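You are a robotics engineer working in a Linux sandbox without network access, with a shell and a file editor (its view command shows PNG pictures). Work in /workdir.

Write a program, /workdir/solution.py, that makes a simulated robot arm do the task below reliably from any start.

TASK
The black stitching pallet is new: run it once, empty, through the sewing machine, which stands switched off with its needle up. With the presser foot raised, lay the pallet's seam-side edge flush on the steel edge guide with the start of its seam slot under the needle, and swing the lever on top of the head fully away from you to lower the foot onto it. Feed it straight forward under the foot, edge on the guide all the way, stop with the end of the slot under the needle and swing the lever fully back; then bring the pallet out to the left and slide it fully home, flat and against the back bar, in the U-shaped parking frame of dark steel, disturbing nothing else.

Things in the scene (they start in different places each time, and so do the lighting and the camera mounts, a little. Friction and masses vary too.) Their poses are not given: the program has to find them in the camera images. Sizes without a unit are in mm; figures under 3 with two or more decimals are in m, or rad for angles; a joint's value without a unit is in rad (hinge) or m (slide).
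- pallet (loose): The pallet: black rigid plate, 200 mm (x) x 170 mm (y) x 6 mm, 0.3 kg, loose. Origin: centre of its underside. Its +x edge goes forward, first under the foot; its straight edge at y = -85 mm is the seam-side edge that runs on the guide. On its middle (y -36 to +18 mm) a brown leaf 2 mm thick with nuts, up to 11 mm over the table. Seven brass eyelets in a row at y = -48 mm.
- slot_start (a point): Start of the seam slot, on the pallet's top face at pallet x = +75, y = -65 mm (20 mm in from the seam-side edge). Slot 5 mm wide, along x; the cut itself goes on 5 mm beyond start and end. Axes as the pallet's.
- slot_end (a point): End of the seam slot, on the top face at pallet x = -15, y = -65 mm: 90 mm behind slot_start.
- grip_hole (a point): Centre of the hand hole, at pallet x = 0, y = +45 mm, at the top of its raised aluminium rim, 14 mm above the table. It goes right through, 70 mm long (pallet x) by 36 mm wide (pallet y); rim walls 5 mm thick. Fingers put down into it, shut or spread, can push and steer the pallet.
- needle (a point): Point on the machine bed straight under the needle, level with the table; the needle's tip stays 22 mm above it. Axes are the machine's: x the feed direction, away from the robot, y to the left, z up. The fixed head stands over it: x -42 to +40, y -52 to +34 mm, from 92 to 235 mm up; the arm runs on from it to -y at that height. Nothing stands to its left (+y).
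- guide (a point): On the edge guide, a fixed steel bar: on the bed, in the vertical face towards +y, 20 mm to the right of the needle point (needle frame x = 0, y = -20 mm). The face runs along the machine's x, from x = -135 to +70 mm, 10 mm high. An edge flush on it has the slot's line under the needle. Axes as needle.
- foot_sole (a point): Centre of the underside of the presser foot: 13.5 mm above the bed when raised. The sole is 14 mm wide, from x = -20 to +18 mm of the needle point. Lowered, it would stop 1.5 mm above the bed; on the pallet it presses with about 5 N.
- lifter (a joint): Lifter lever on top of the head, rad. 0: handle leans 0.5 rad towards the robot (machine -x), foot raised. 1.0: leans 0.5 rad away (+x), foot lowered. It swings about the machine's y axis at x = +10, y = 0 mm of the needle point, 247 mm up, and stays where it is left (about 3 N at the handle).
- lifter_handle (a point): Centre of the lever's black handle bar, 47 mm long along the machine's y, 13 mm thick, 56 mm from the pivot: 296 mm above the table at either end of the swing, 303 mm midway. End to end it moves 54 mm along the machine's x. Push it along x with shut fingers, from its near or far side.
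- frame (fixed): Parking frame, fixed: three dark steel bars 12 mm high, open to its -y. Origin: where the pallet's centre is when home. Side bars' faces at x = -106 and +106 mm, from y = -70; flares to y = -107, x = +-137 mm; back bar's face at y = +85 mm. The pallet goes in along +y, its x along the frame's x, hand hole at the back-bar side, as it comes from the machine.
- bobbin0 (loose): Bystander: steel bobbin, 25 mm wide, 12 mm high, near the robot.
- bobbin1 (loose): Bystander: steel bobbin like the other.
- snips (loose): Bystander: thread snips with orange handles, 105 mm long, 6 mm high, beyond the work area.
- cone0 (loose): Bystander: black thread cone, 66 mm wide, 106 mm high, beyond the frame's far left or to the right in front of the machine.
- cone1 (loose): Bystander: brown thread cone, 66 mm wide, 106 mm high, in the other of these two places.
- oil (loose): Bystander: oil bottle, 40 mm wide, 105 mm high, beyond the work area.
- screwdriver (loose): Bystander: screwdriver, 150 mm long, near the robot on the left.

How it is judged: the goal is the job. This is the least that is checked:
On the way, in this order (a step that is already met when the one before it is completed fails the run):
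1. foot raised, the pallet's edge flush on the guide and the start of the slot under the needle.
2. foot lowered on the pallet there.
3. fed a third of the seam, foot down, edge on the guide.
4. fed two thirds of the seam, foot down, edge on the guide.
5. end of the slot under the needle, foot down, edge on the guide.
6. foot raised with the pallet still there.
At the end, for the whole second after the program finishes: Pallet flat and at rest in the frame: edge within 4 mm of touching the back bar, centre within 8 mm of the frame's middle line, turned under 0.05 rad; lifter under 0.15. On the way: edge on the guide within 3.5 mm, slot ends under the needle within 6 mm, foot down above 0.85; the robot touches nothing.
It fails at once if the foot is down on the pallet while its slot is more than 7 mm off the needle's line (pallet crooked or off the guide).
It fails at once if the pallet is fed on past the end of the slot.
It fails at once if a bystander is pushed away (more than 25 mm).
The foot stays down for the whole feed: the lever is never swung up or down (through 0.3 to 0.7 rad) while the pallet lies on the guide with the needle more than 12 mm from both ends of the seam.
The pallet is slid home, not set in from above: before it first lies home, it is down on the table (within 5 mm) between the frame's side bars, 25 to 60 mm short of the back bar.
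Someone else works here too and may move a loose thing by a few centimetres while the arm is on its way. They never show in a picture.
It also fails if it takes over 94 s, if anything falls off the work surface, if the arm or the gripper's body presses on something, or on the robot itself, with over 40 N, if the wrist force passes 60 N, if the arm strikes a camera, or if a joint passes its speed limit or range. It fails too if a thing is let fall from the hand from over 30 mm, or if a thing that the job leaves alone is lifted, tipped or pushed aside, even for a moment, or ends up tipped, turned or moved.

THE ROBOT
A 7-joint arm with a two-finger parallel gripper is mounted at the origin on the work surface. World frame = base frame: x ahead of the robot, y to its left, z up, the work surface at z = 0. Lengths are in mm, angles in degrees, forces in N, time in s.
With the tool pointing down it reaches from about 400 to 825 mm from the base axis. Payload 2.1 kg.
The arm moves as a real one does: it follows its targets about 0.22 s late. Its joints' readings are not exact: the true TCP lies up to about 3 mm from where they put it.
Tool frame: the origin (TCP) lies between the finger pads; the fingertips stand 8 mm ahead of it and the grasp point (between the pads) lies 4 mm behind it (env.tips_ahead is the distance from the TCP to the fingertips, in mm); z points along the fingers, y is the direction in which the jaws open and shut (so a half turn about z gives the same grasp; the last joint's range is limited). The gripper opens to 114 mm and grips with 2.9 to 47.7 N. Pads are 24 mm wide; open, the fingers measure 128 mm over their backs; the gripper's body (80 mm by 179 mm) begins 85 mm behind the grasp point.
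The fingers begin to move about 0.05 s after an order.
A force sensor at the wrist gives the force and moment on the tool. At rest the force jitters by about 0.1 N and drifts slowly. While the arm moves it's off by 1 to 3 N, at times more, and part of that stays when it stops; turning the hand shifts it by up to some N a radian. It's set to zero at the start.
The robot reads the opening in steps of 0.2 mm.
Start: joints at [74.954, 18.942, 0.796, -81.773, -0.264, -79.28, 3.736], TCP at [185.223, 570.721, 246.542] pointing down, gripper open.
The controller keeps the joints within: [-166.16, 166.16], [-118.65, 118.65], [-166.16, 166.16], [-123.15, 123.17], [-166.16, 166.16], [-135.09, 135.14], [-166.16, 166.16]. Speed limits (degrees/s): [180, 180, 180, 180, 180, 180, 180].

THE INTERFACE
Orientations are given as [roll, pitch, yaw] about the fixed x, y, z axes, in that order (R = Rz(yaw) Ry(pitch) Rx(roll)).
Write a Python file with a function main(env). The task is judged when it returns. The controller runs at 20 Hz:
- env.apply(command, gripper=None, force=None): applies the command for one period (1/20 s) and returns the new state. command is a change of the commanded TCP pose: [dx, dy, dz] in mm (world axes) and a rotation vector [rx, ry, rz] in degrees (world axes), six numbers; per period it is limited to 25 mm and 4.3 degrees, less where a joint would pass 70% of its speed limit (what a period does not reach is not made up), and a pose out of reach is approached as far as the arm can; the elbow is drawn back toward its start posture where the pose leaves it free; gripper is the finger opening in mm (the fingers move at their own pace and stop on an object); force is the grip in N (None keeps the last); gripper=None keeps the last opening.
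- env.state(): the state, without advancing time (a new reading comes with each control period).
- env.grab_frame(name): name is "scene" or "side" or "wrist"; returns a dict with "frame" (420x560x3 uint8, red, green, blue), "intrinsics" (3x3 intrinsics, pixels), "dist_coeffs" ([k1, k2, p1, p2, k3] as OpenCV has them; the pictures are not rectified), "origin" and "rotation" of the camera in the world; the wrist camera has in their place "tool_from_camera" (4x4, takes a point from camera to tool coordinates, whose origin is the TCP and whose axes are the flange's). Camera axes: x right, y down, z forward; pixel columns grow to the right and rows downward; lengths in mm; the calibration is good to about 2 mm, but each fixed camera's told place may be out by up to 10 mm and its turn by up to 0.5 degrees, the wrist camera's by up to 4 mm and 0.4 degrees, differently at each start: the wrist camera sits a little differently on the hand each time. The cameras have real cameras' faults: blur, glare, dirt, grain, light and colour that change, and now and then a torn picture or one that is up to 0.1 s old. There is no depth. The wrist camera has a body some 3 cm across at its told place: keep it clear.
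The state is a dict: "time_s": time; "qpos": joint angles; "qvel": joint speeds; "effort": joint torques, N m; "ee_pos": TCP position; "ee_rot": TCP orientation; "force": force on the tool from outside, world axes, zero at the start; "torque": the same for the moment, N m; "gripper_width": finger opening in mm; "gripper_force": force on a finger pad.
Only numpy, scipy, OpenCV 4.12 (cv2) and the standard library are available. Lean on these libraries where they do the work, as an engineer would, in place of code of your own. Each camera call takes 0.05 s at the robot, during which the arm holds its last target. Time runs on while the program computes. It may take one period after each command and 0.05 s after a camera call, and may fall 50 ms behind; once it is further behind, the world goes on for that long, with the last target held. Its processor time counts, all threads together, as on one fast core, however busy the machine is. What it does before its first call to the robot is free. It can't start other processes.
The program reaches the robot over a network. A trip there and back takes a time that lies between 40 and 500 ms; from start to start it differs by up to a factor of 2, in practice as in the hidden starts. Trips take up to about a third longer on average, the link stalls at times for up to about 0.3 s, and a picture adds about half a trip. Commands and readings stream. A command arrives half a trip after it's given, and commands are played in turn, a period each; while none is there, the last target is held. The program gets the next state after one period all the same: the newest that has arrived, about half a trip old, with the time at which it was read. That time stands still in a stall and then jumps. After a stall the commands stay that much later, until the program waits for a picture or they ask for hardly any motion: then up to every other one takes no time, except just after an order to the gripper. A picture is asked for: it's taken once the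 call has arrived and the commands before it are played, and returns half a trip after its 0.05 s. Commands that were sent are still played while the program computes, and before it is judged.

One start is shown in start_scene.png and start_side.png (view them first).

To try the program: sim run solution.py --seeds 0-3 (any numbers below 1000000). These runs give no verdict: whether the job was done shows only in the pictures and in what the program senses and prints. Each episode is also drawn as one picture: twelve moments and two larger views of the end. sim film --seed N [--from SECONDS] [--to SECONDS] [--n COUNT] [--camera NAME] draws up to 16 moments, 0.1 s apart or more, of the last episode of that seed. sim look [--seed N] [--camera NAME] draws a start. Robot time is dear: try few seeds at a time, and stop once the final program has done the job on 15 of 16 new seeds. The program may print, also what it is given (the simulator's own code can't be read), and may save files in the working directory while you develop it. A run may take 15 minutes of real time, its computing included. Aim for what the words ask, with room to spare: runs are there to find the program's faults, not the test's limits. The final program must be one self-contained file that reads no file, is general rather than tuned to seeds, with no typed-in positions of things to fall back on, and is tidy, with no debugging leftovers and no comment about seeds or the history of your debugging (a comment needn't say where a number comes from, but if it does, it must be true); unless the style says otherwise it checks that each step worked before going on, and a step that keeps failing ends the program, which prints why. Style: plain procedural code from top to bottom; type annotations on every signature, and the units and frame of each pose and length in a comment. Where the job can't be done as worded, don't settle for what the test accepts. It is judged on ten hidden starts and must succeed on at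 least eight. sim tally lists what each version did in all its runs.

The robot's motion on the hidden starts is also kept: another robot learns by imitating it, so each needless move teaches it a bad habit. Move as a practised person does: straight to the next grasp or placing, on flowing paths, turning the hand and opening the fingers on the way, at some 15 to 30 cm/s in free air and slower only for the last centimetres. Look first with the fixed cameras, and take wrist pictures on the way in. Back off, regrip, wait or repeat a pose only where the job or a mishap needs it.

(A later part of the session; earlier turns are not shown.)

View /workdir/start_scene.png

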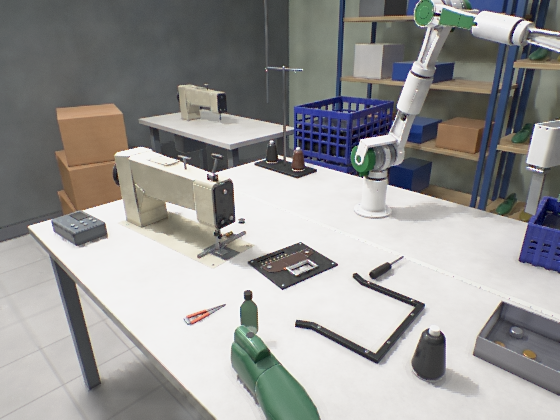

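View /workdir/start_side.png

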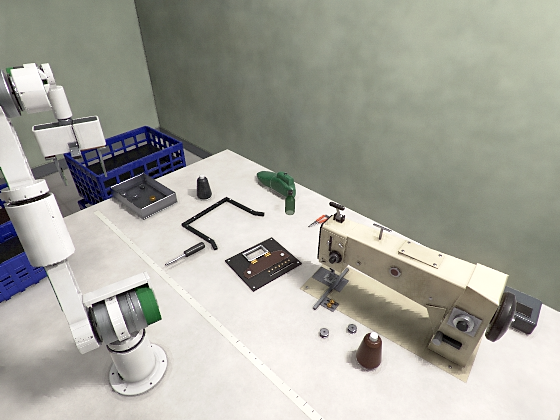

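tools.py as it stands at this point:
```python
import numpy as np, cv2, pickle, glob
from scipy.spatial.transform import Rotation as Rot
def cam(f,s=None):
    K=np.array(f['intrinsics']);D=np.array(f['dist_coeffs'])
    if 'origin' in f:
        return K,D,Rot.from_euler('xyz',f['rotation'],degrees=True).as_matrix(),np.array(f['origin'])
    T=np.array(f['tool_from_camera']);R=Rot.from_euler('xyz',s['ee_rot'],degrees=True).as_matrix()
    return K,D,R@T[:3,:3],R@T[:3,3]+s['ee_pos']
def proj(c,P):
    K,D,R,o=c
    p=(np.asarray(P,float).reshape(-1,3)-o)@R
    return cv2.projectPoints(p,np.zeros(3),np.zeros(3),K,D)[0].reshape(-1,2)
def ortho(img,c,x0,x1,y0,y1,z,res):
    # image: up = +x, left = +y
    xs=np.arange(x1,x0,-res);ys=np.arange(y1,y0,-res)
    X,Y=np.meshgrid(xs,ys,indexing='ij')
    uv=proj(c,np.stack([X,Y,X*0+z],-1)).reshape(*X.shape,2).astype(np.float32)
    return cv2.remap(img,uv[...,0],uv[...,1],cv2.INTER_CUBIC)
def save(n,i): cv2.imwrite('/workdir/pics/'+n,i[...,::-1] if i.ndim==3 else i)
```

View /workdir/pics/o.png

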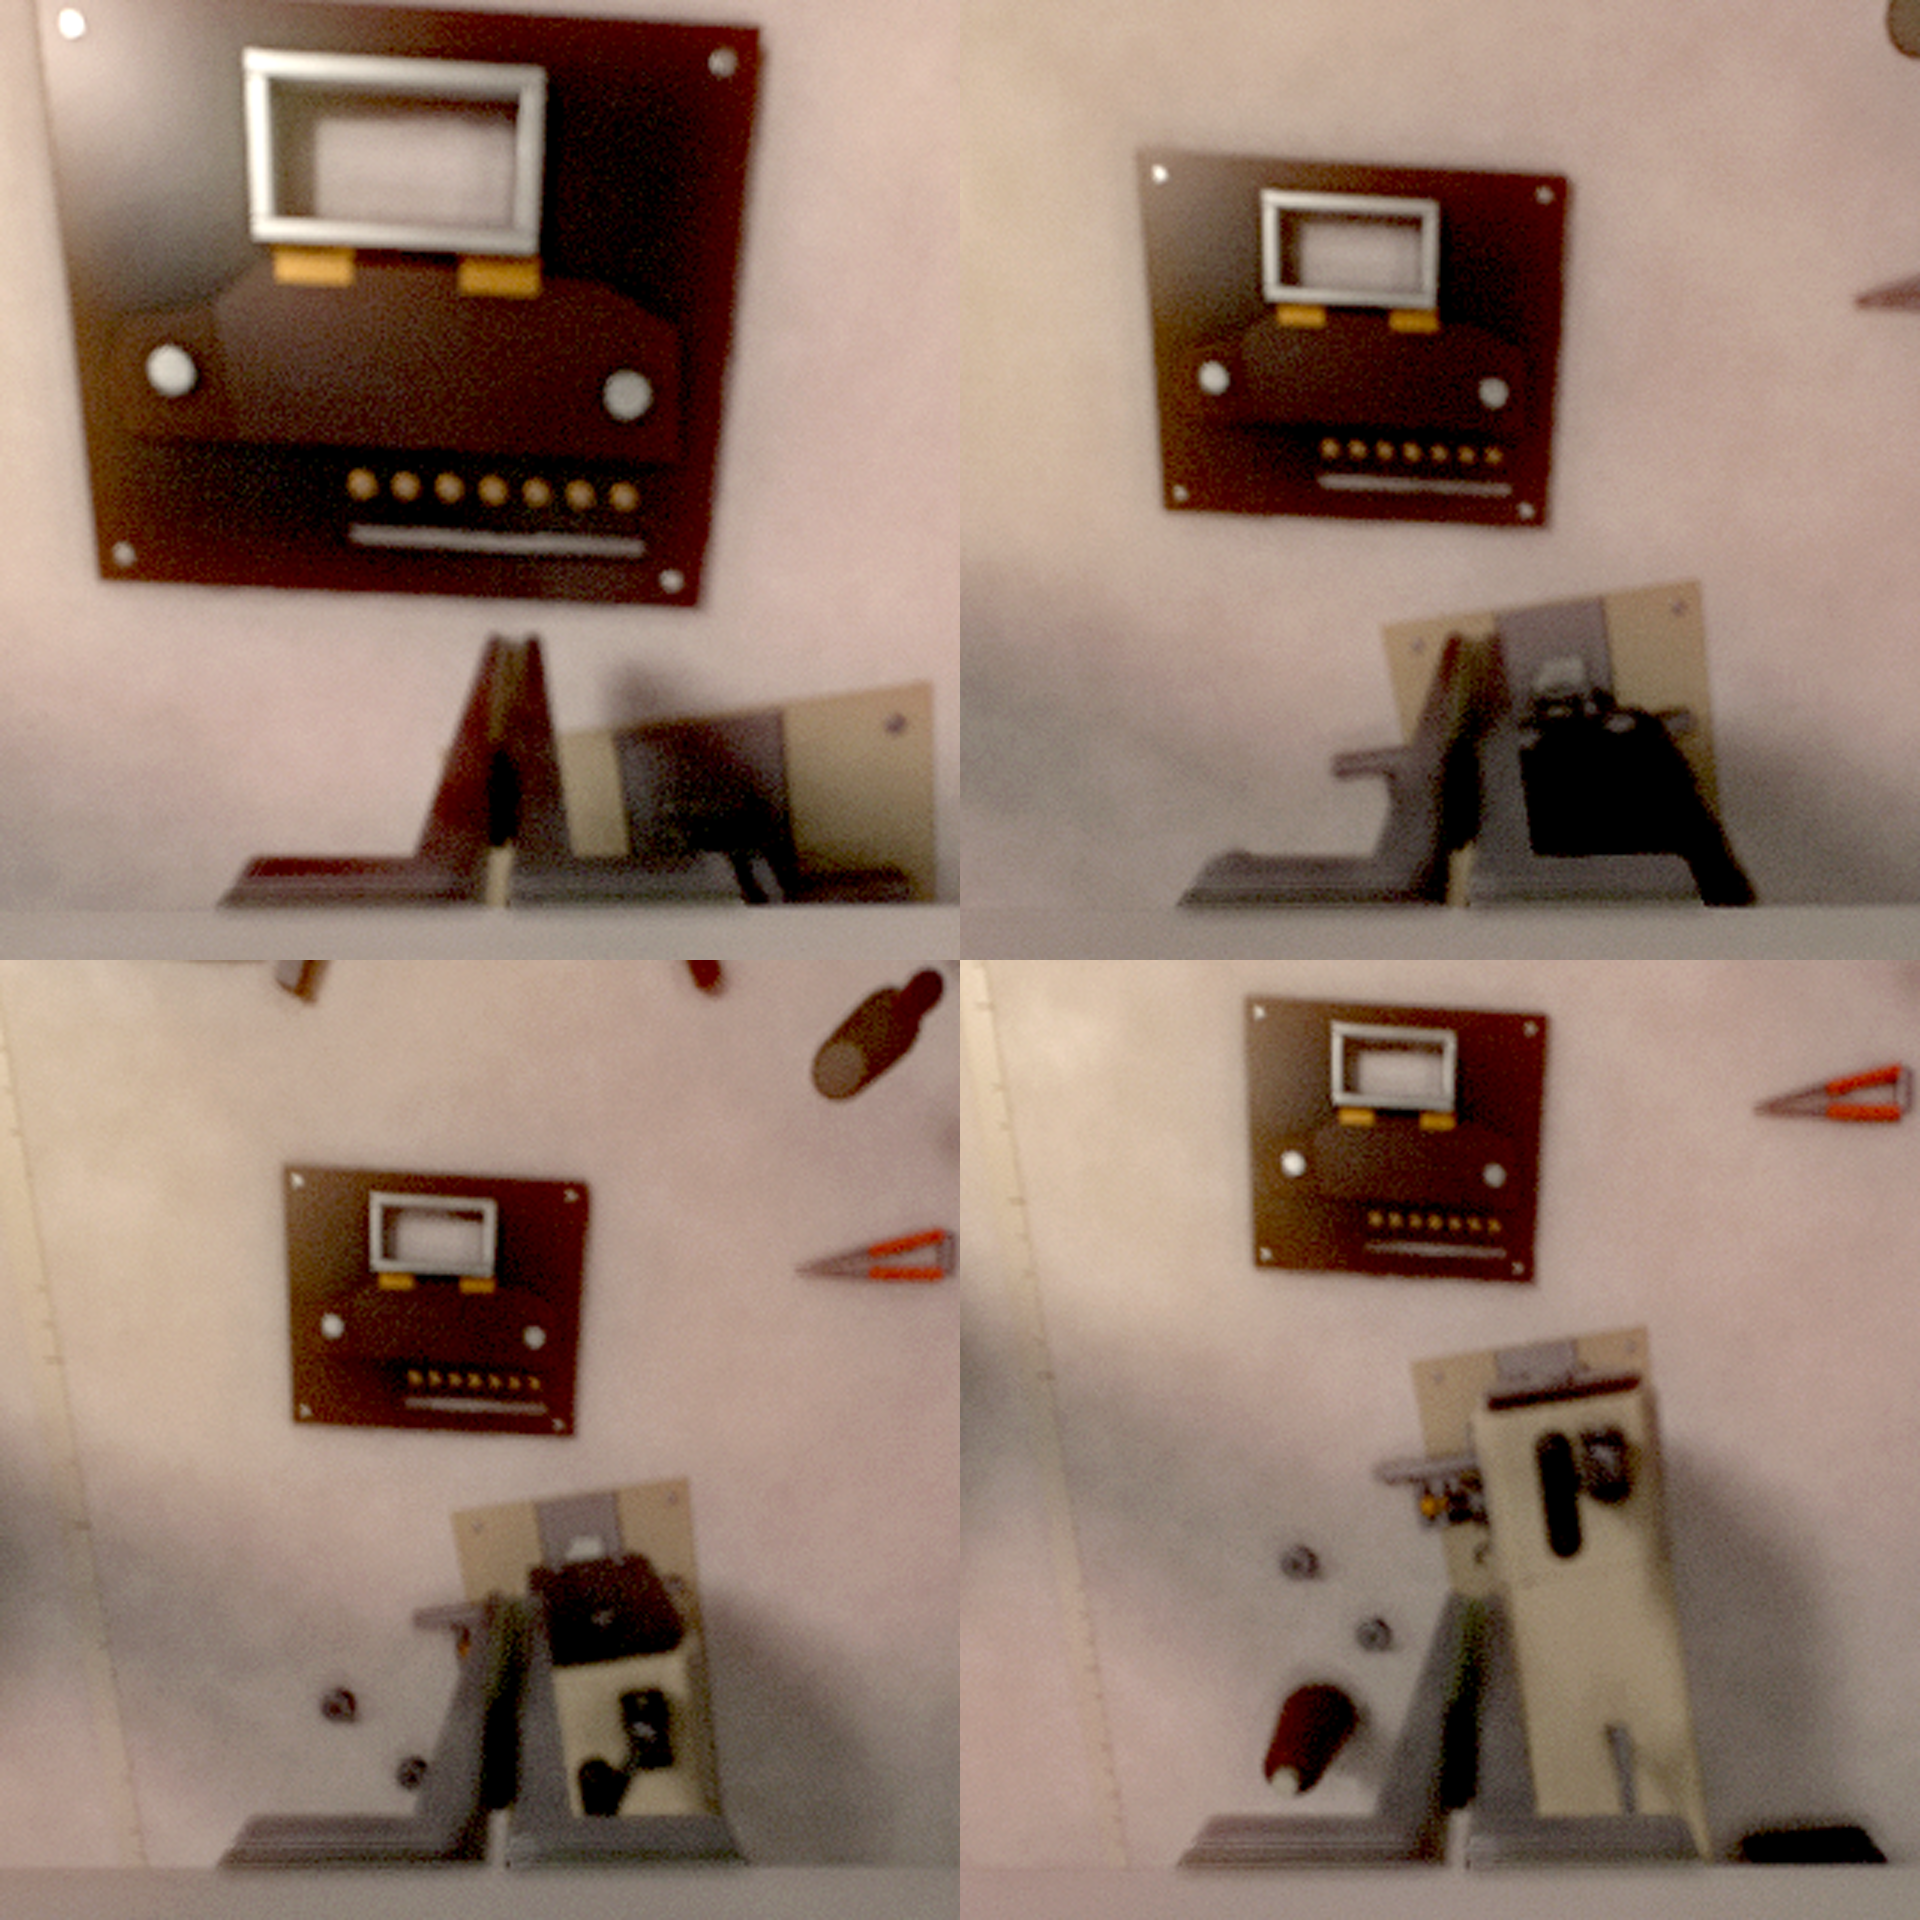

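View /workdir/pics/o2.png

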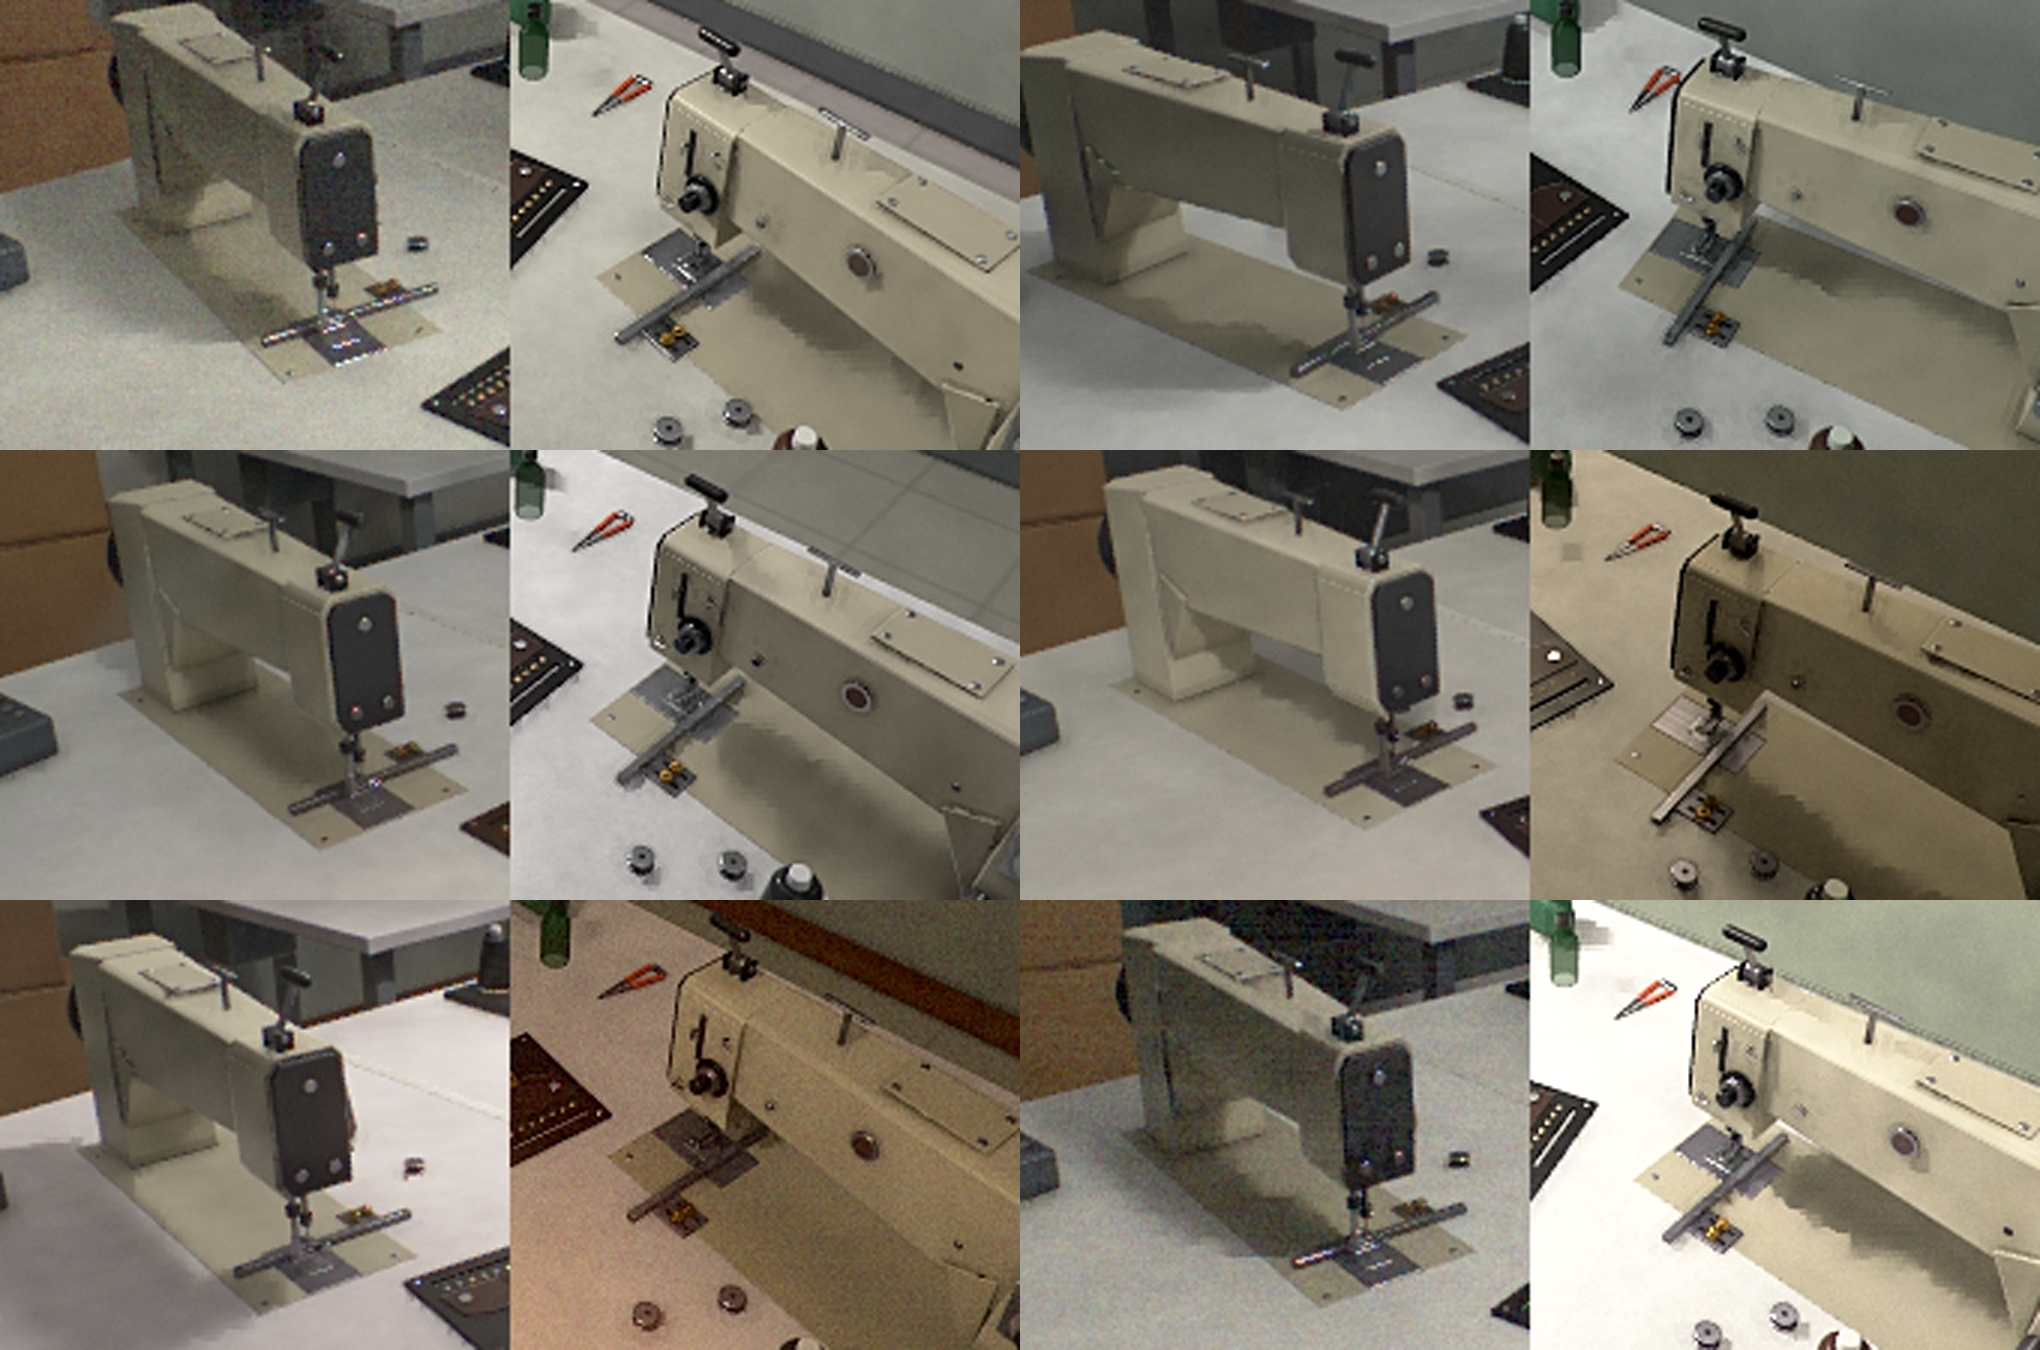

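```bash
cd /workdir; cat > probe2.py <<'E'
import pickle, numpy as np, os, glob
from scipy.spatial.transform import Rotation as Rot
def main(env):
    s=env.state(); out={'pics':[],'log':[]}
    cur=[np.array([185.223, 570.721, 246.542]),Rot.from_euler('xyz',[180,0,s['ee_rot'][2]],degrees=True)]
    def go(p,yaw,tilt,g=None):
        p=np.array(p,float);R=Rot.from_euler('xyz',[180,tilt,yaw],degrees=True)
        d=p-cur[0];rv=(R*cur[1].inv()).as_rotvec(degrees=True)
        n=int(max(np.linalg.norm(d)/200,np.linalg.norm(rv)/40,.5)*20)
        t=np.linspace(0,1,n+1);u=3*t*t-2*t**3
        for du in np.diff(u):
            st=env.apply(np.r_[d*du,rv*du],gripper=g)
        for i in range(12):
            st=env.apply(np.zeros(6))
        cur[0]=p;cur[1]=R
        f=env.grab_frame('wrist');st=env.state();out['pics'].append((f,st))
        print(p,yaw,np.round(st['ee_pos']-p,2),np.round(st['ee_rot'],2),np.round(st['force'],1),np.round(st['qpos']),st['time_s'],st['gripper_width'])
    for c in ['scene','side','wrist']: out[c]=env.grab_frame(c)
    out['s']=env.state()
    go([510,100,160],90,20,36)
    go([520,0,100],90,15,36)
    go([600,-60,60],90,20,110)
    go([520,-70,120],90,0,110)
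    go([560,-70,330],90,10,110)
    go([470,-170,200],150,15,110)
    pickle.dump(out,open('/workdir/data/p2_%d.pkl'%(os.getpid()),'wb'))
E
sim run probe2.py --seeds 0,3; python3 - <<'E'
from tools import *
I=[]
for p in sorted(glob.glob('data/p2*')):
    d=pickle.load(open(p,'rb'))
    I+=[f['frame'] for f,s in d['pics']]
save('o.png',np.vstack([np.hstack(I[i:i+3]) for i in range(0,len(I),3)]))
I=[]
for p in sorted(glob.glob('data/p0*')):
    d=pickle.load(open(p,'rb'));i=d['wrist']['frame'][210:350]
    I.append(cv2.resize((255*np.clip(i/np.percentile(i,99),0,1)**.7).astype(np.uint8),None,fx=1.8,fy=1.8,interpolation=cv2.INTER_CUBIC))
save('o2.png',np.vstack([np.hstack(I[i:i+2]) for i in range(0,len(I),2)]))
E
```

View /workdir/pics/o.png

View /workdir/pics/o2.png

```text
seed 0: ran (12.87 s)
  peaks (forces smoothed over 0.04 s; joint_speed as a share of its limit): {'wrist_N': 1.28, 'joint_speed': 0.4}
  printed:
    [510. 100. 160.] 90 [ 0.71  0.53 -0.46] [179.96  20.01  89.93] [-0.8 -0.1 -0.8] [ 36.  20. -12. -97. -15. -72. -60.] 3.8833 36.072
    [520.   0. 100.] 90 [ 0.01  0.48 -0.14] [180.    14.98  89.94] [-1.  -0.1 -0.8] [  24.   20.  -13. -104.  -12.  -60.  -72.] 5.15 36.072
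    [600. -60.  60.] 90 [0.02 0.36 0.05] [179.94  19.97  89.92] [-0.7 -0.  -0.8] [ 17.  31. -12. -95. -16. -57. -74.] 6.3667 110.053
    [520. -70. 120.] 90 [-0.21 -0.38 -0.25] [-1.7991e+02  1.0000e-02  8.9900e+01] [-0.4  0.3 -0.2] [   2.   17.   -7. -102.    2.  -61.  -95.] 7.575 110.053
    [560. -70. 330.] 90 [ 0.07  0.82 -0.12] [179.97   9.98  89.96] [-0.6  0.  -0.4] [  5.  14.  -4. -80.  -9. -87. -88.] 9.3417 110.053
    [ 470. -170.  200.] 150 [-0.33 -0.45  0.07] [-180.     14.96  149.87] [-2.3 -1.2 -0.5] [  -3.    1.   -9. -112.   -5.  -54. -160.] 11.5583 110.053
seed 3: ran (12.89 s)
  peaks (forces smoothed over 0.04 s; joint_speed as a share of its limit): {'wrist_N': 1.28, 'joint_speed': 0.4}; upsets: ['pallet was moved 25 mm at 2.3 s']
  printed:
    [510. 100. 160.] 90 [ 0.7   0.53 -0.46] [179.96  20.01  89.93] [-0.3  0.2 -0.4] [ 36.  20. -12. -97. -15. -72. -60.] 3.8917 36.072
    [520.   0. 100.] 90 [ 0.01  0.48 -0.15] [180.    14.98  89.94] [-0.1 -0.2 -0.5] [  24.   20.  -13. -104.  -12.  -60.  -72.] 5.1583 36.072
    [600. -60.  60.] 90 [0.02 0.35 0.06] [179.94  19.97  89.92] [-0.3  0.2 -0.5] [ 17.  31. -12. -95. -16. -57. -74.] 6.375 110.053
    [520. -70. 120.] 90 [-0.22 -0.43 -0.24] [-1.7991e+02  1.0000e-02  8.9900e+01] [-0.2 -0.3 -0.4] [   2.   17.   -7. -102.    2.  -61.  -95.] 7.5917 110.053
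    [560. -70. 330.] 90 [ 0.08  0.81 -0.11] [179.97   9.98  89.96] [-0.3 -0.  -0.3] [  5.  14.  -4. -80.  -9. -87. -88.] 9.3583 110.053
    [ 470. -170.  200.] 150 [-0.33 -0.46  0.06] [-179.99   14.96  149.87] [-0.9  0.1 -0.5] [  -3.    1.   -9. -112.   -5.  -54. -160.] 11.575 110.053
seed 0 drawn, picture: /workdir/pics/film_11_0.png
seed 3 drawn, picture: /workdir/pics/film_11_3.png
2 run
```

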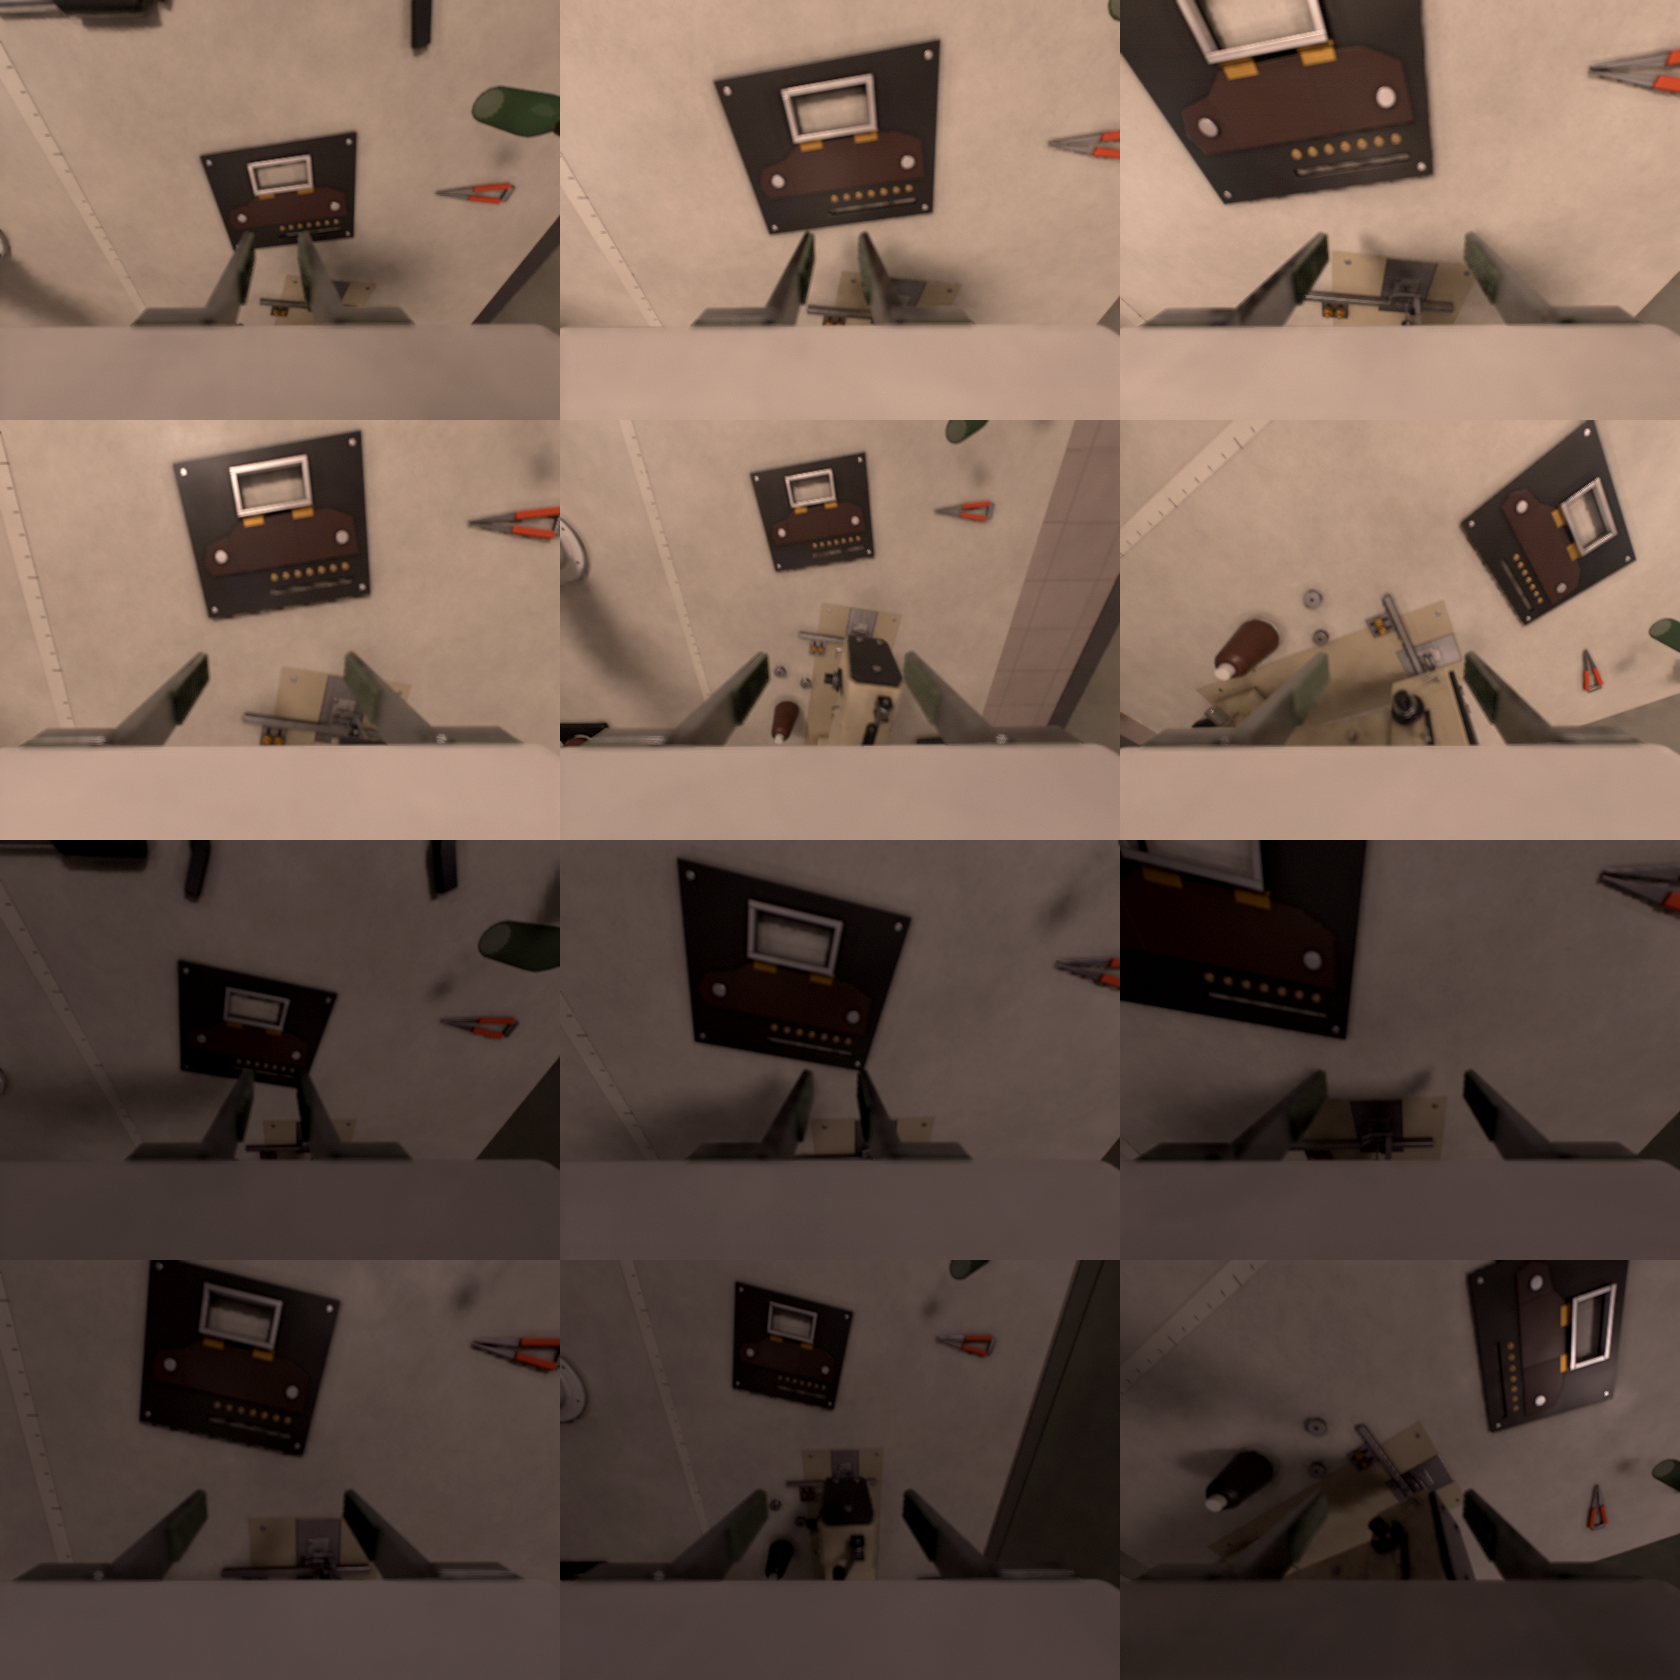

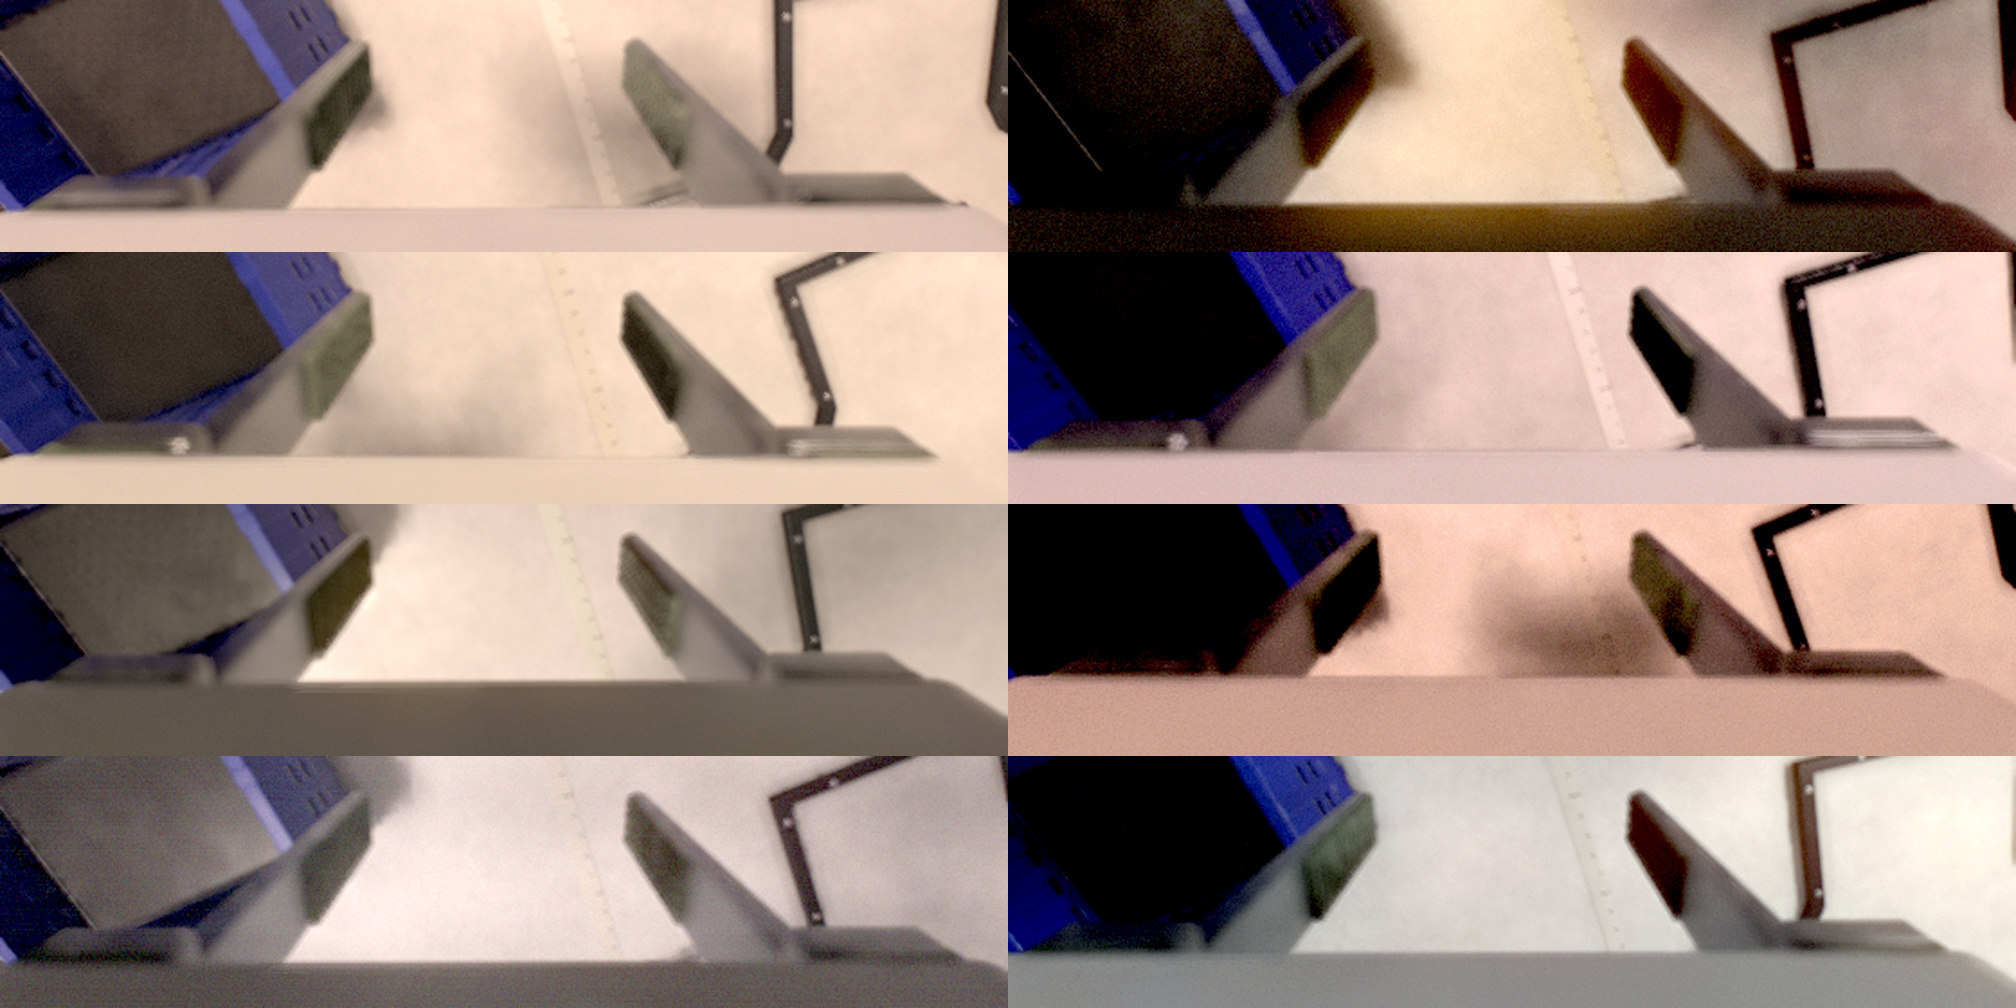

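```bash
cd /workdir; python3 - <<'E'
from tools import *
ps=sorted(glob.glob('data/p2*'));D=[pickle.load(open(p,'rb')) for p in ps]
d=max(D,key=lambda d:d['pics'][0][0]['frame'].mean())
out=[]
for k in (2,1):
    f,s=d['pics'][k];T=np.array(f['tool_from_camera']);c=(np.array(f['intrinsics']),np.zeros(5),T[:3,:3],T[:3,3])
    Z=4;im=cv2.resize(f['frame'][215:345,30:530],None,fx=Z,fy=Z,interpolation=cv2.INTER_CUBIC)
    w=s['gripper_width']/2
    for sg in (1,-1):
        for x in (12,-12):
            for z in range(8,-90,-10):
                u=proj(c,[x,sg*w,z])[0];cv2.circle(im,(int((u[0]-30+.5)*Z),int((u[1]-215+.5)*Z)),2,(255,0,0),-1)
    out.append(im)
f,s=d['pics'][2];a=ortho(f['frame'],cam(f,s),440,740,-260,-80,0,.45)
f,s=d['pics'][3];b=ortho(f['frame'],cam(f,s),440,740,-260,-80,0,.45)
f,s=d['pics'][5];c=ortho(f['frame'],cam(f,s),440,740,-620,-80,0,.45)
out.append(np.hstack([a,b,c])[:,:2000])
save('o.png',np.vstack(out))
E
```

View /workdir/pics/o.png

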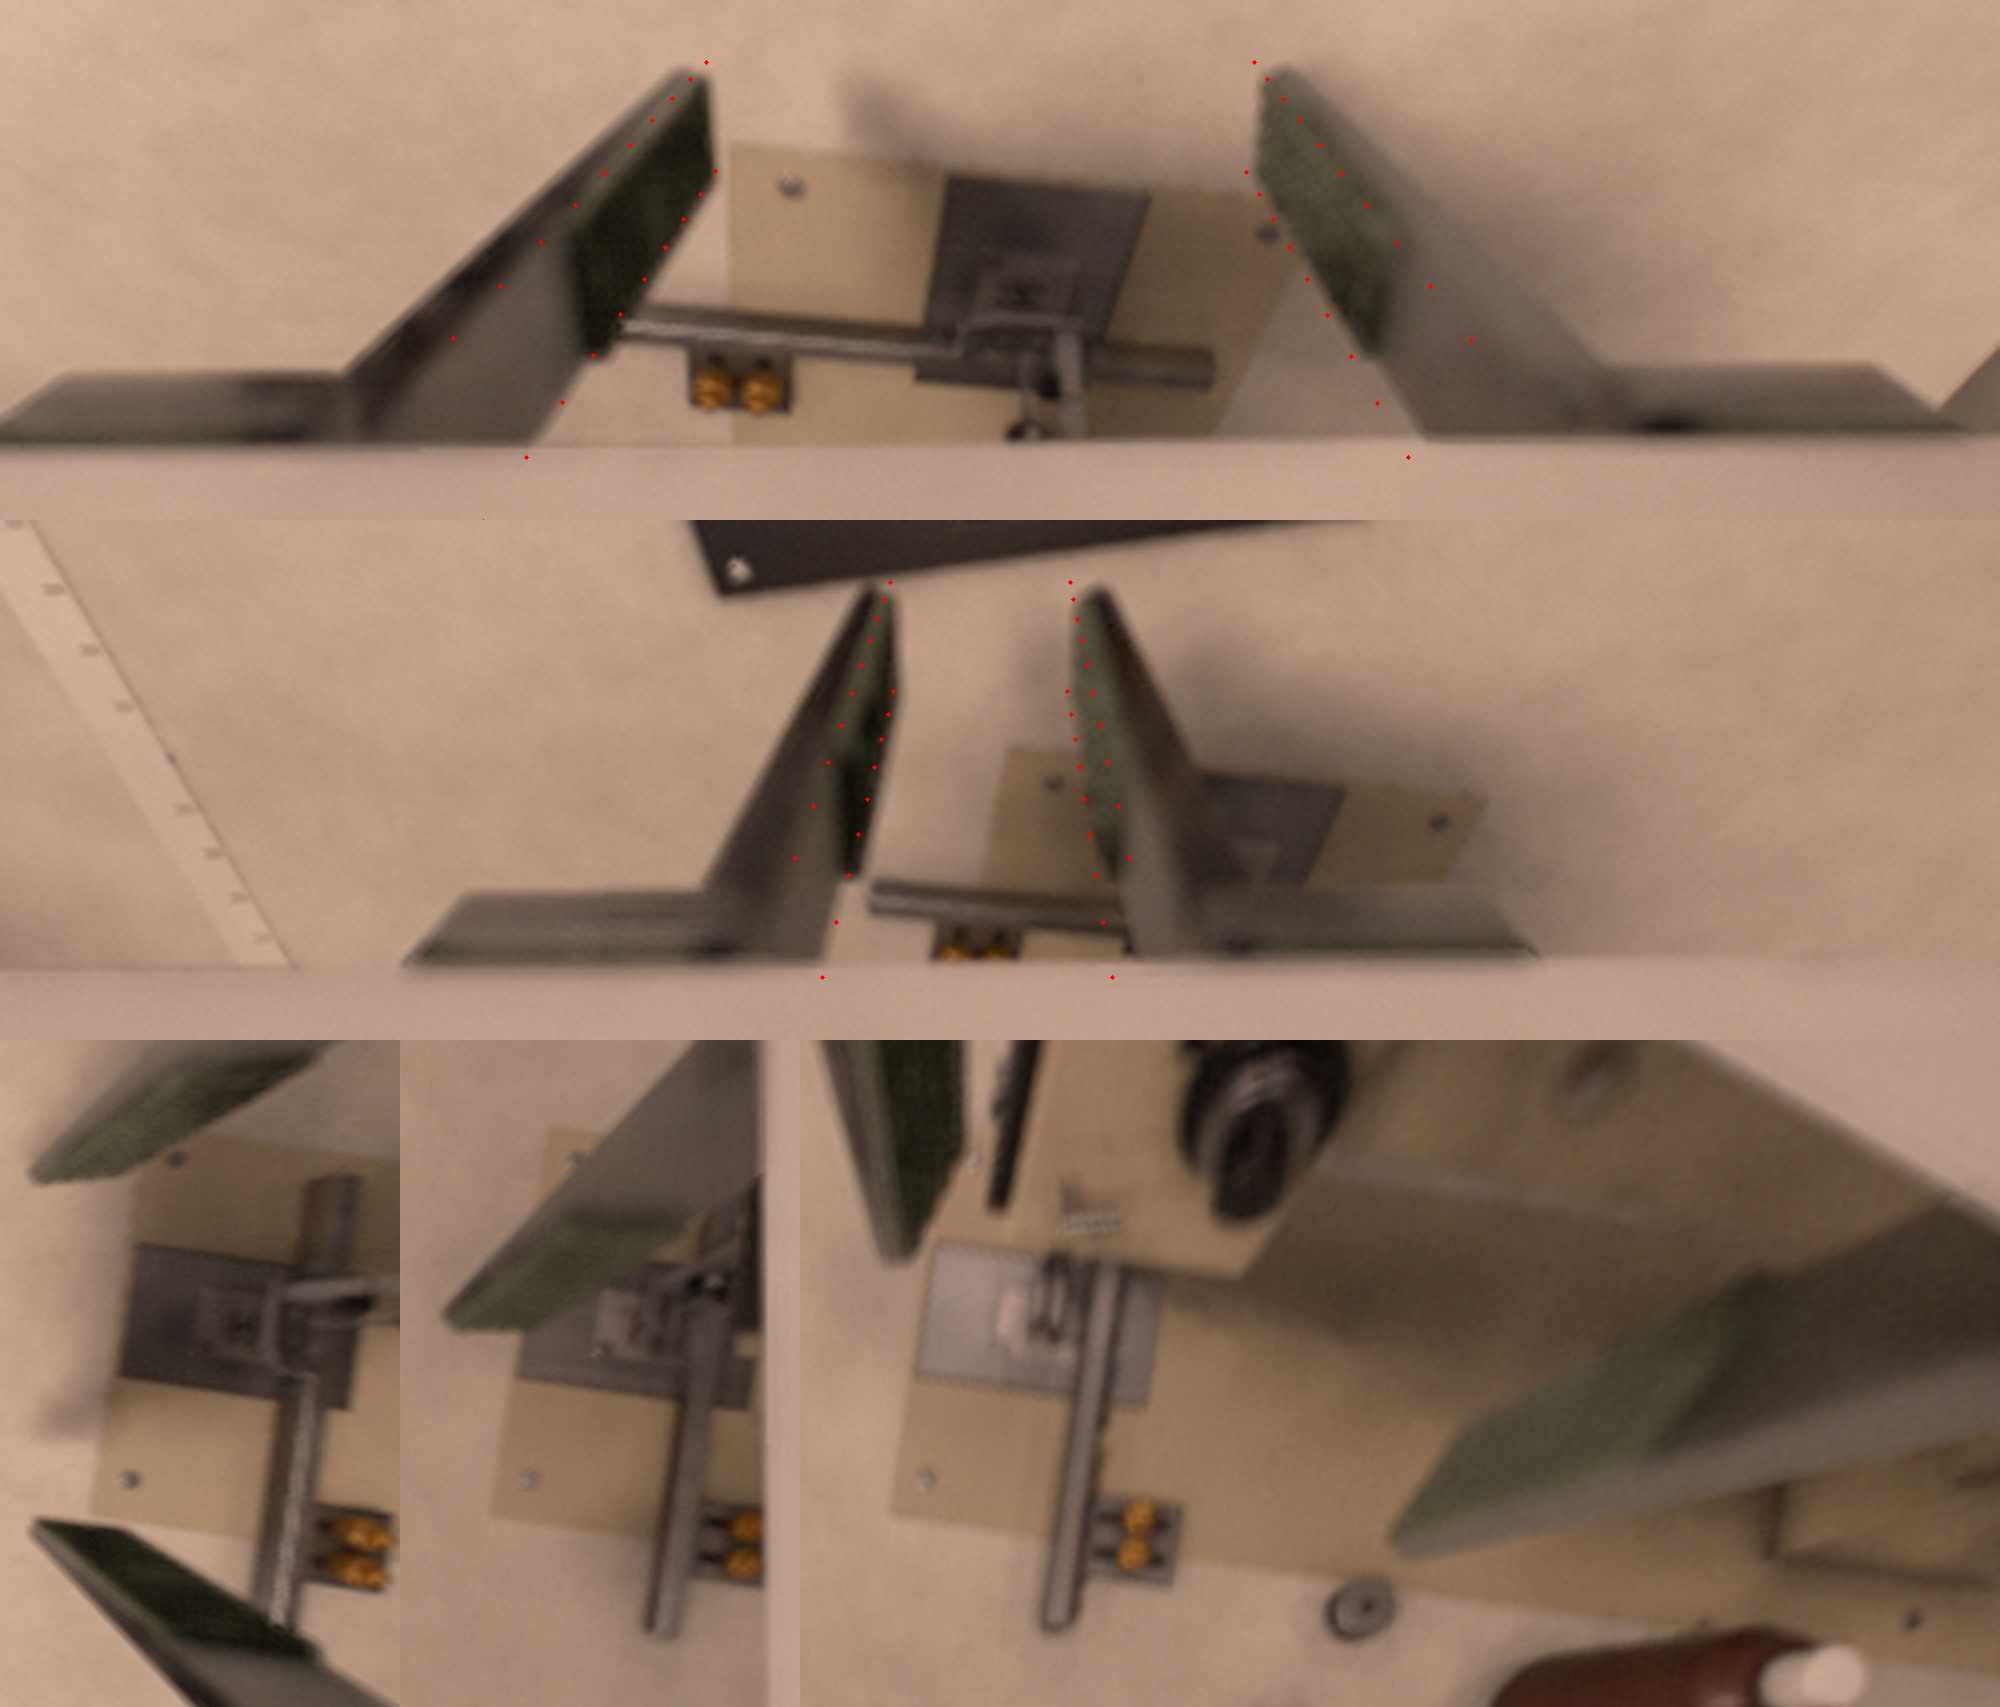

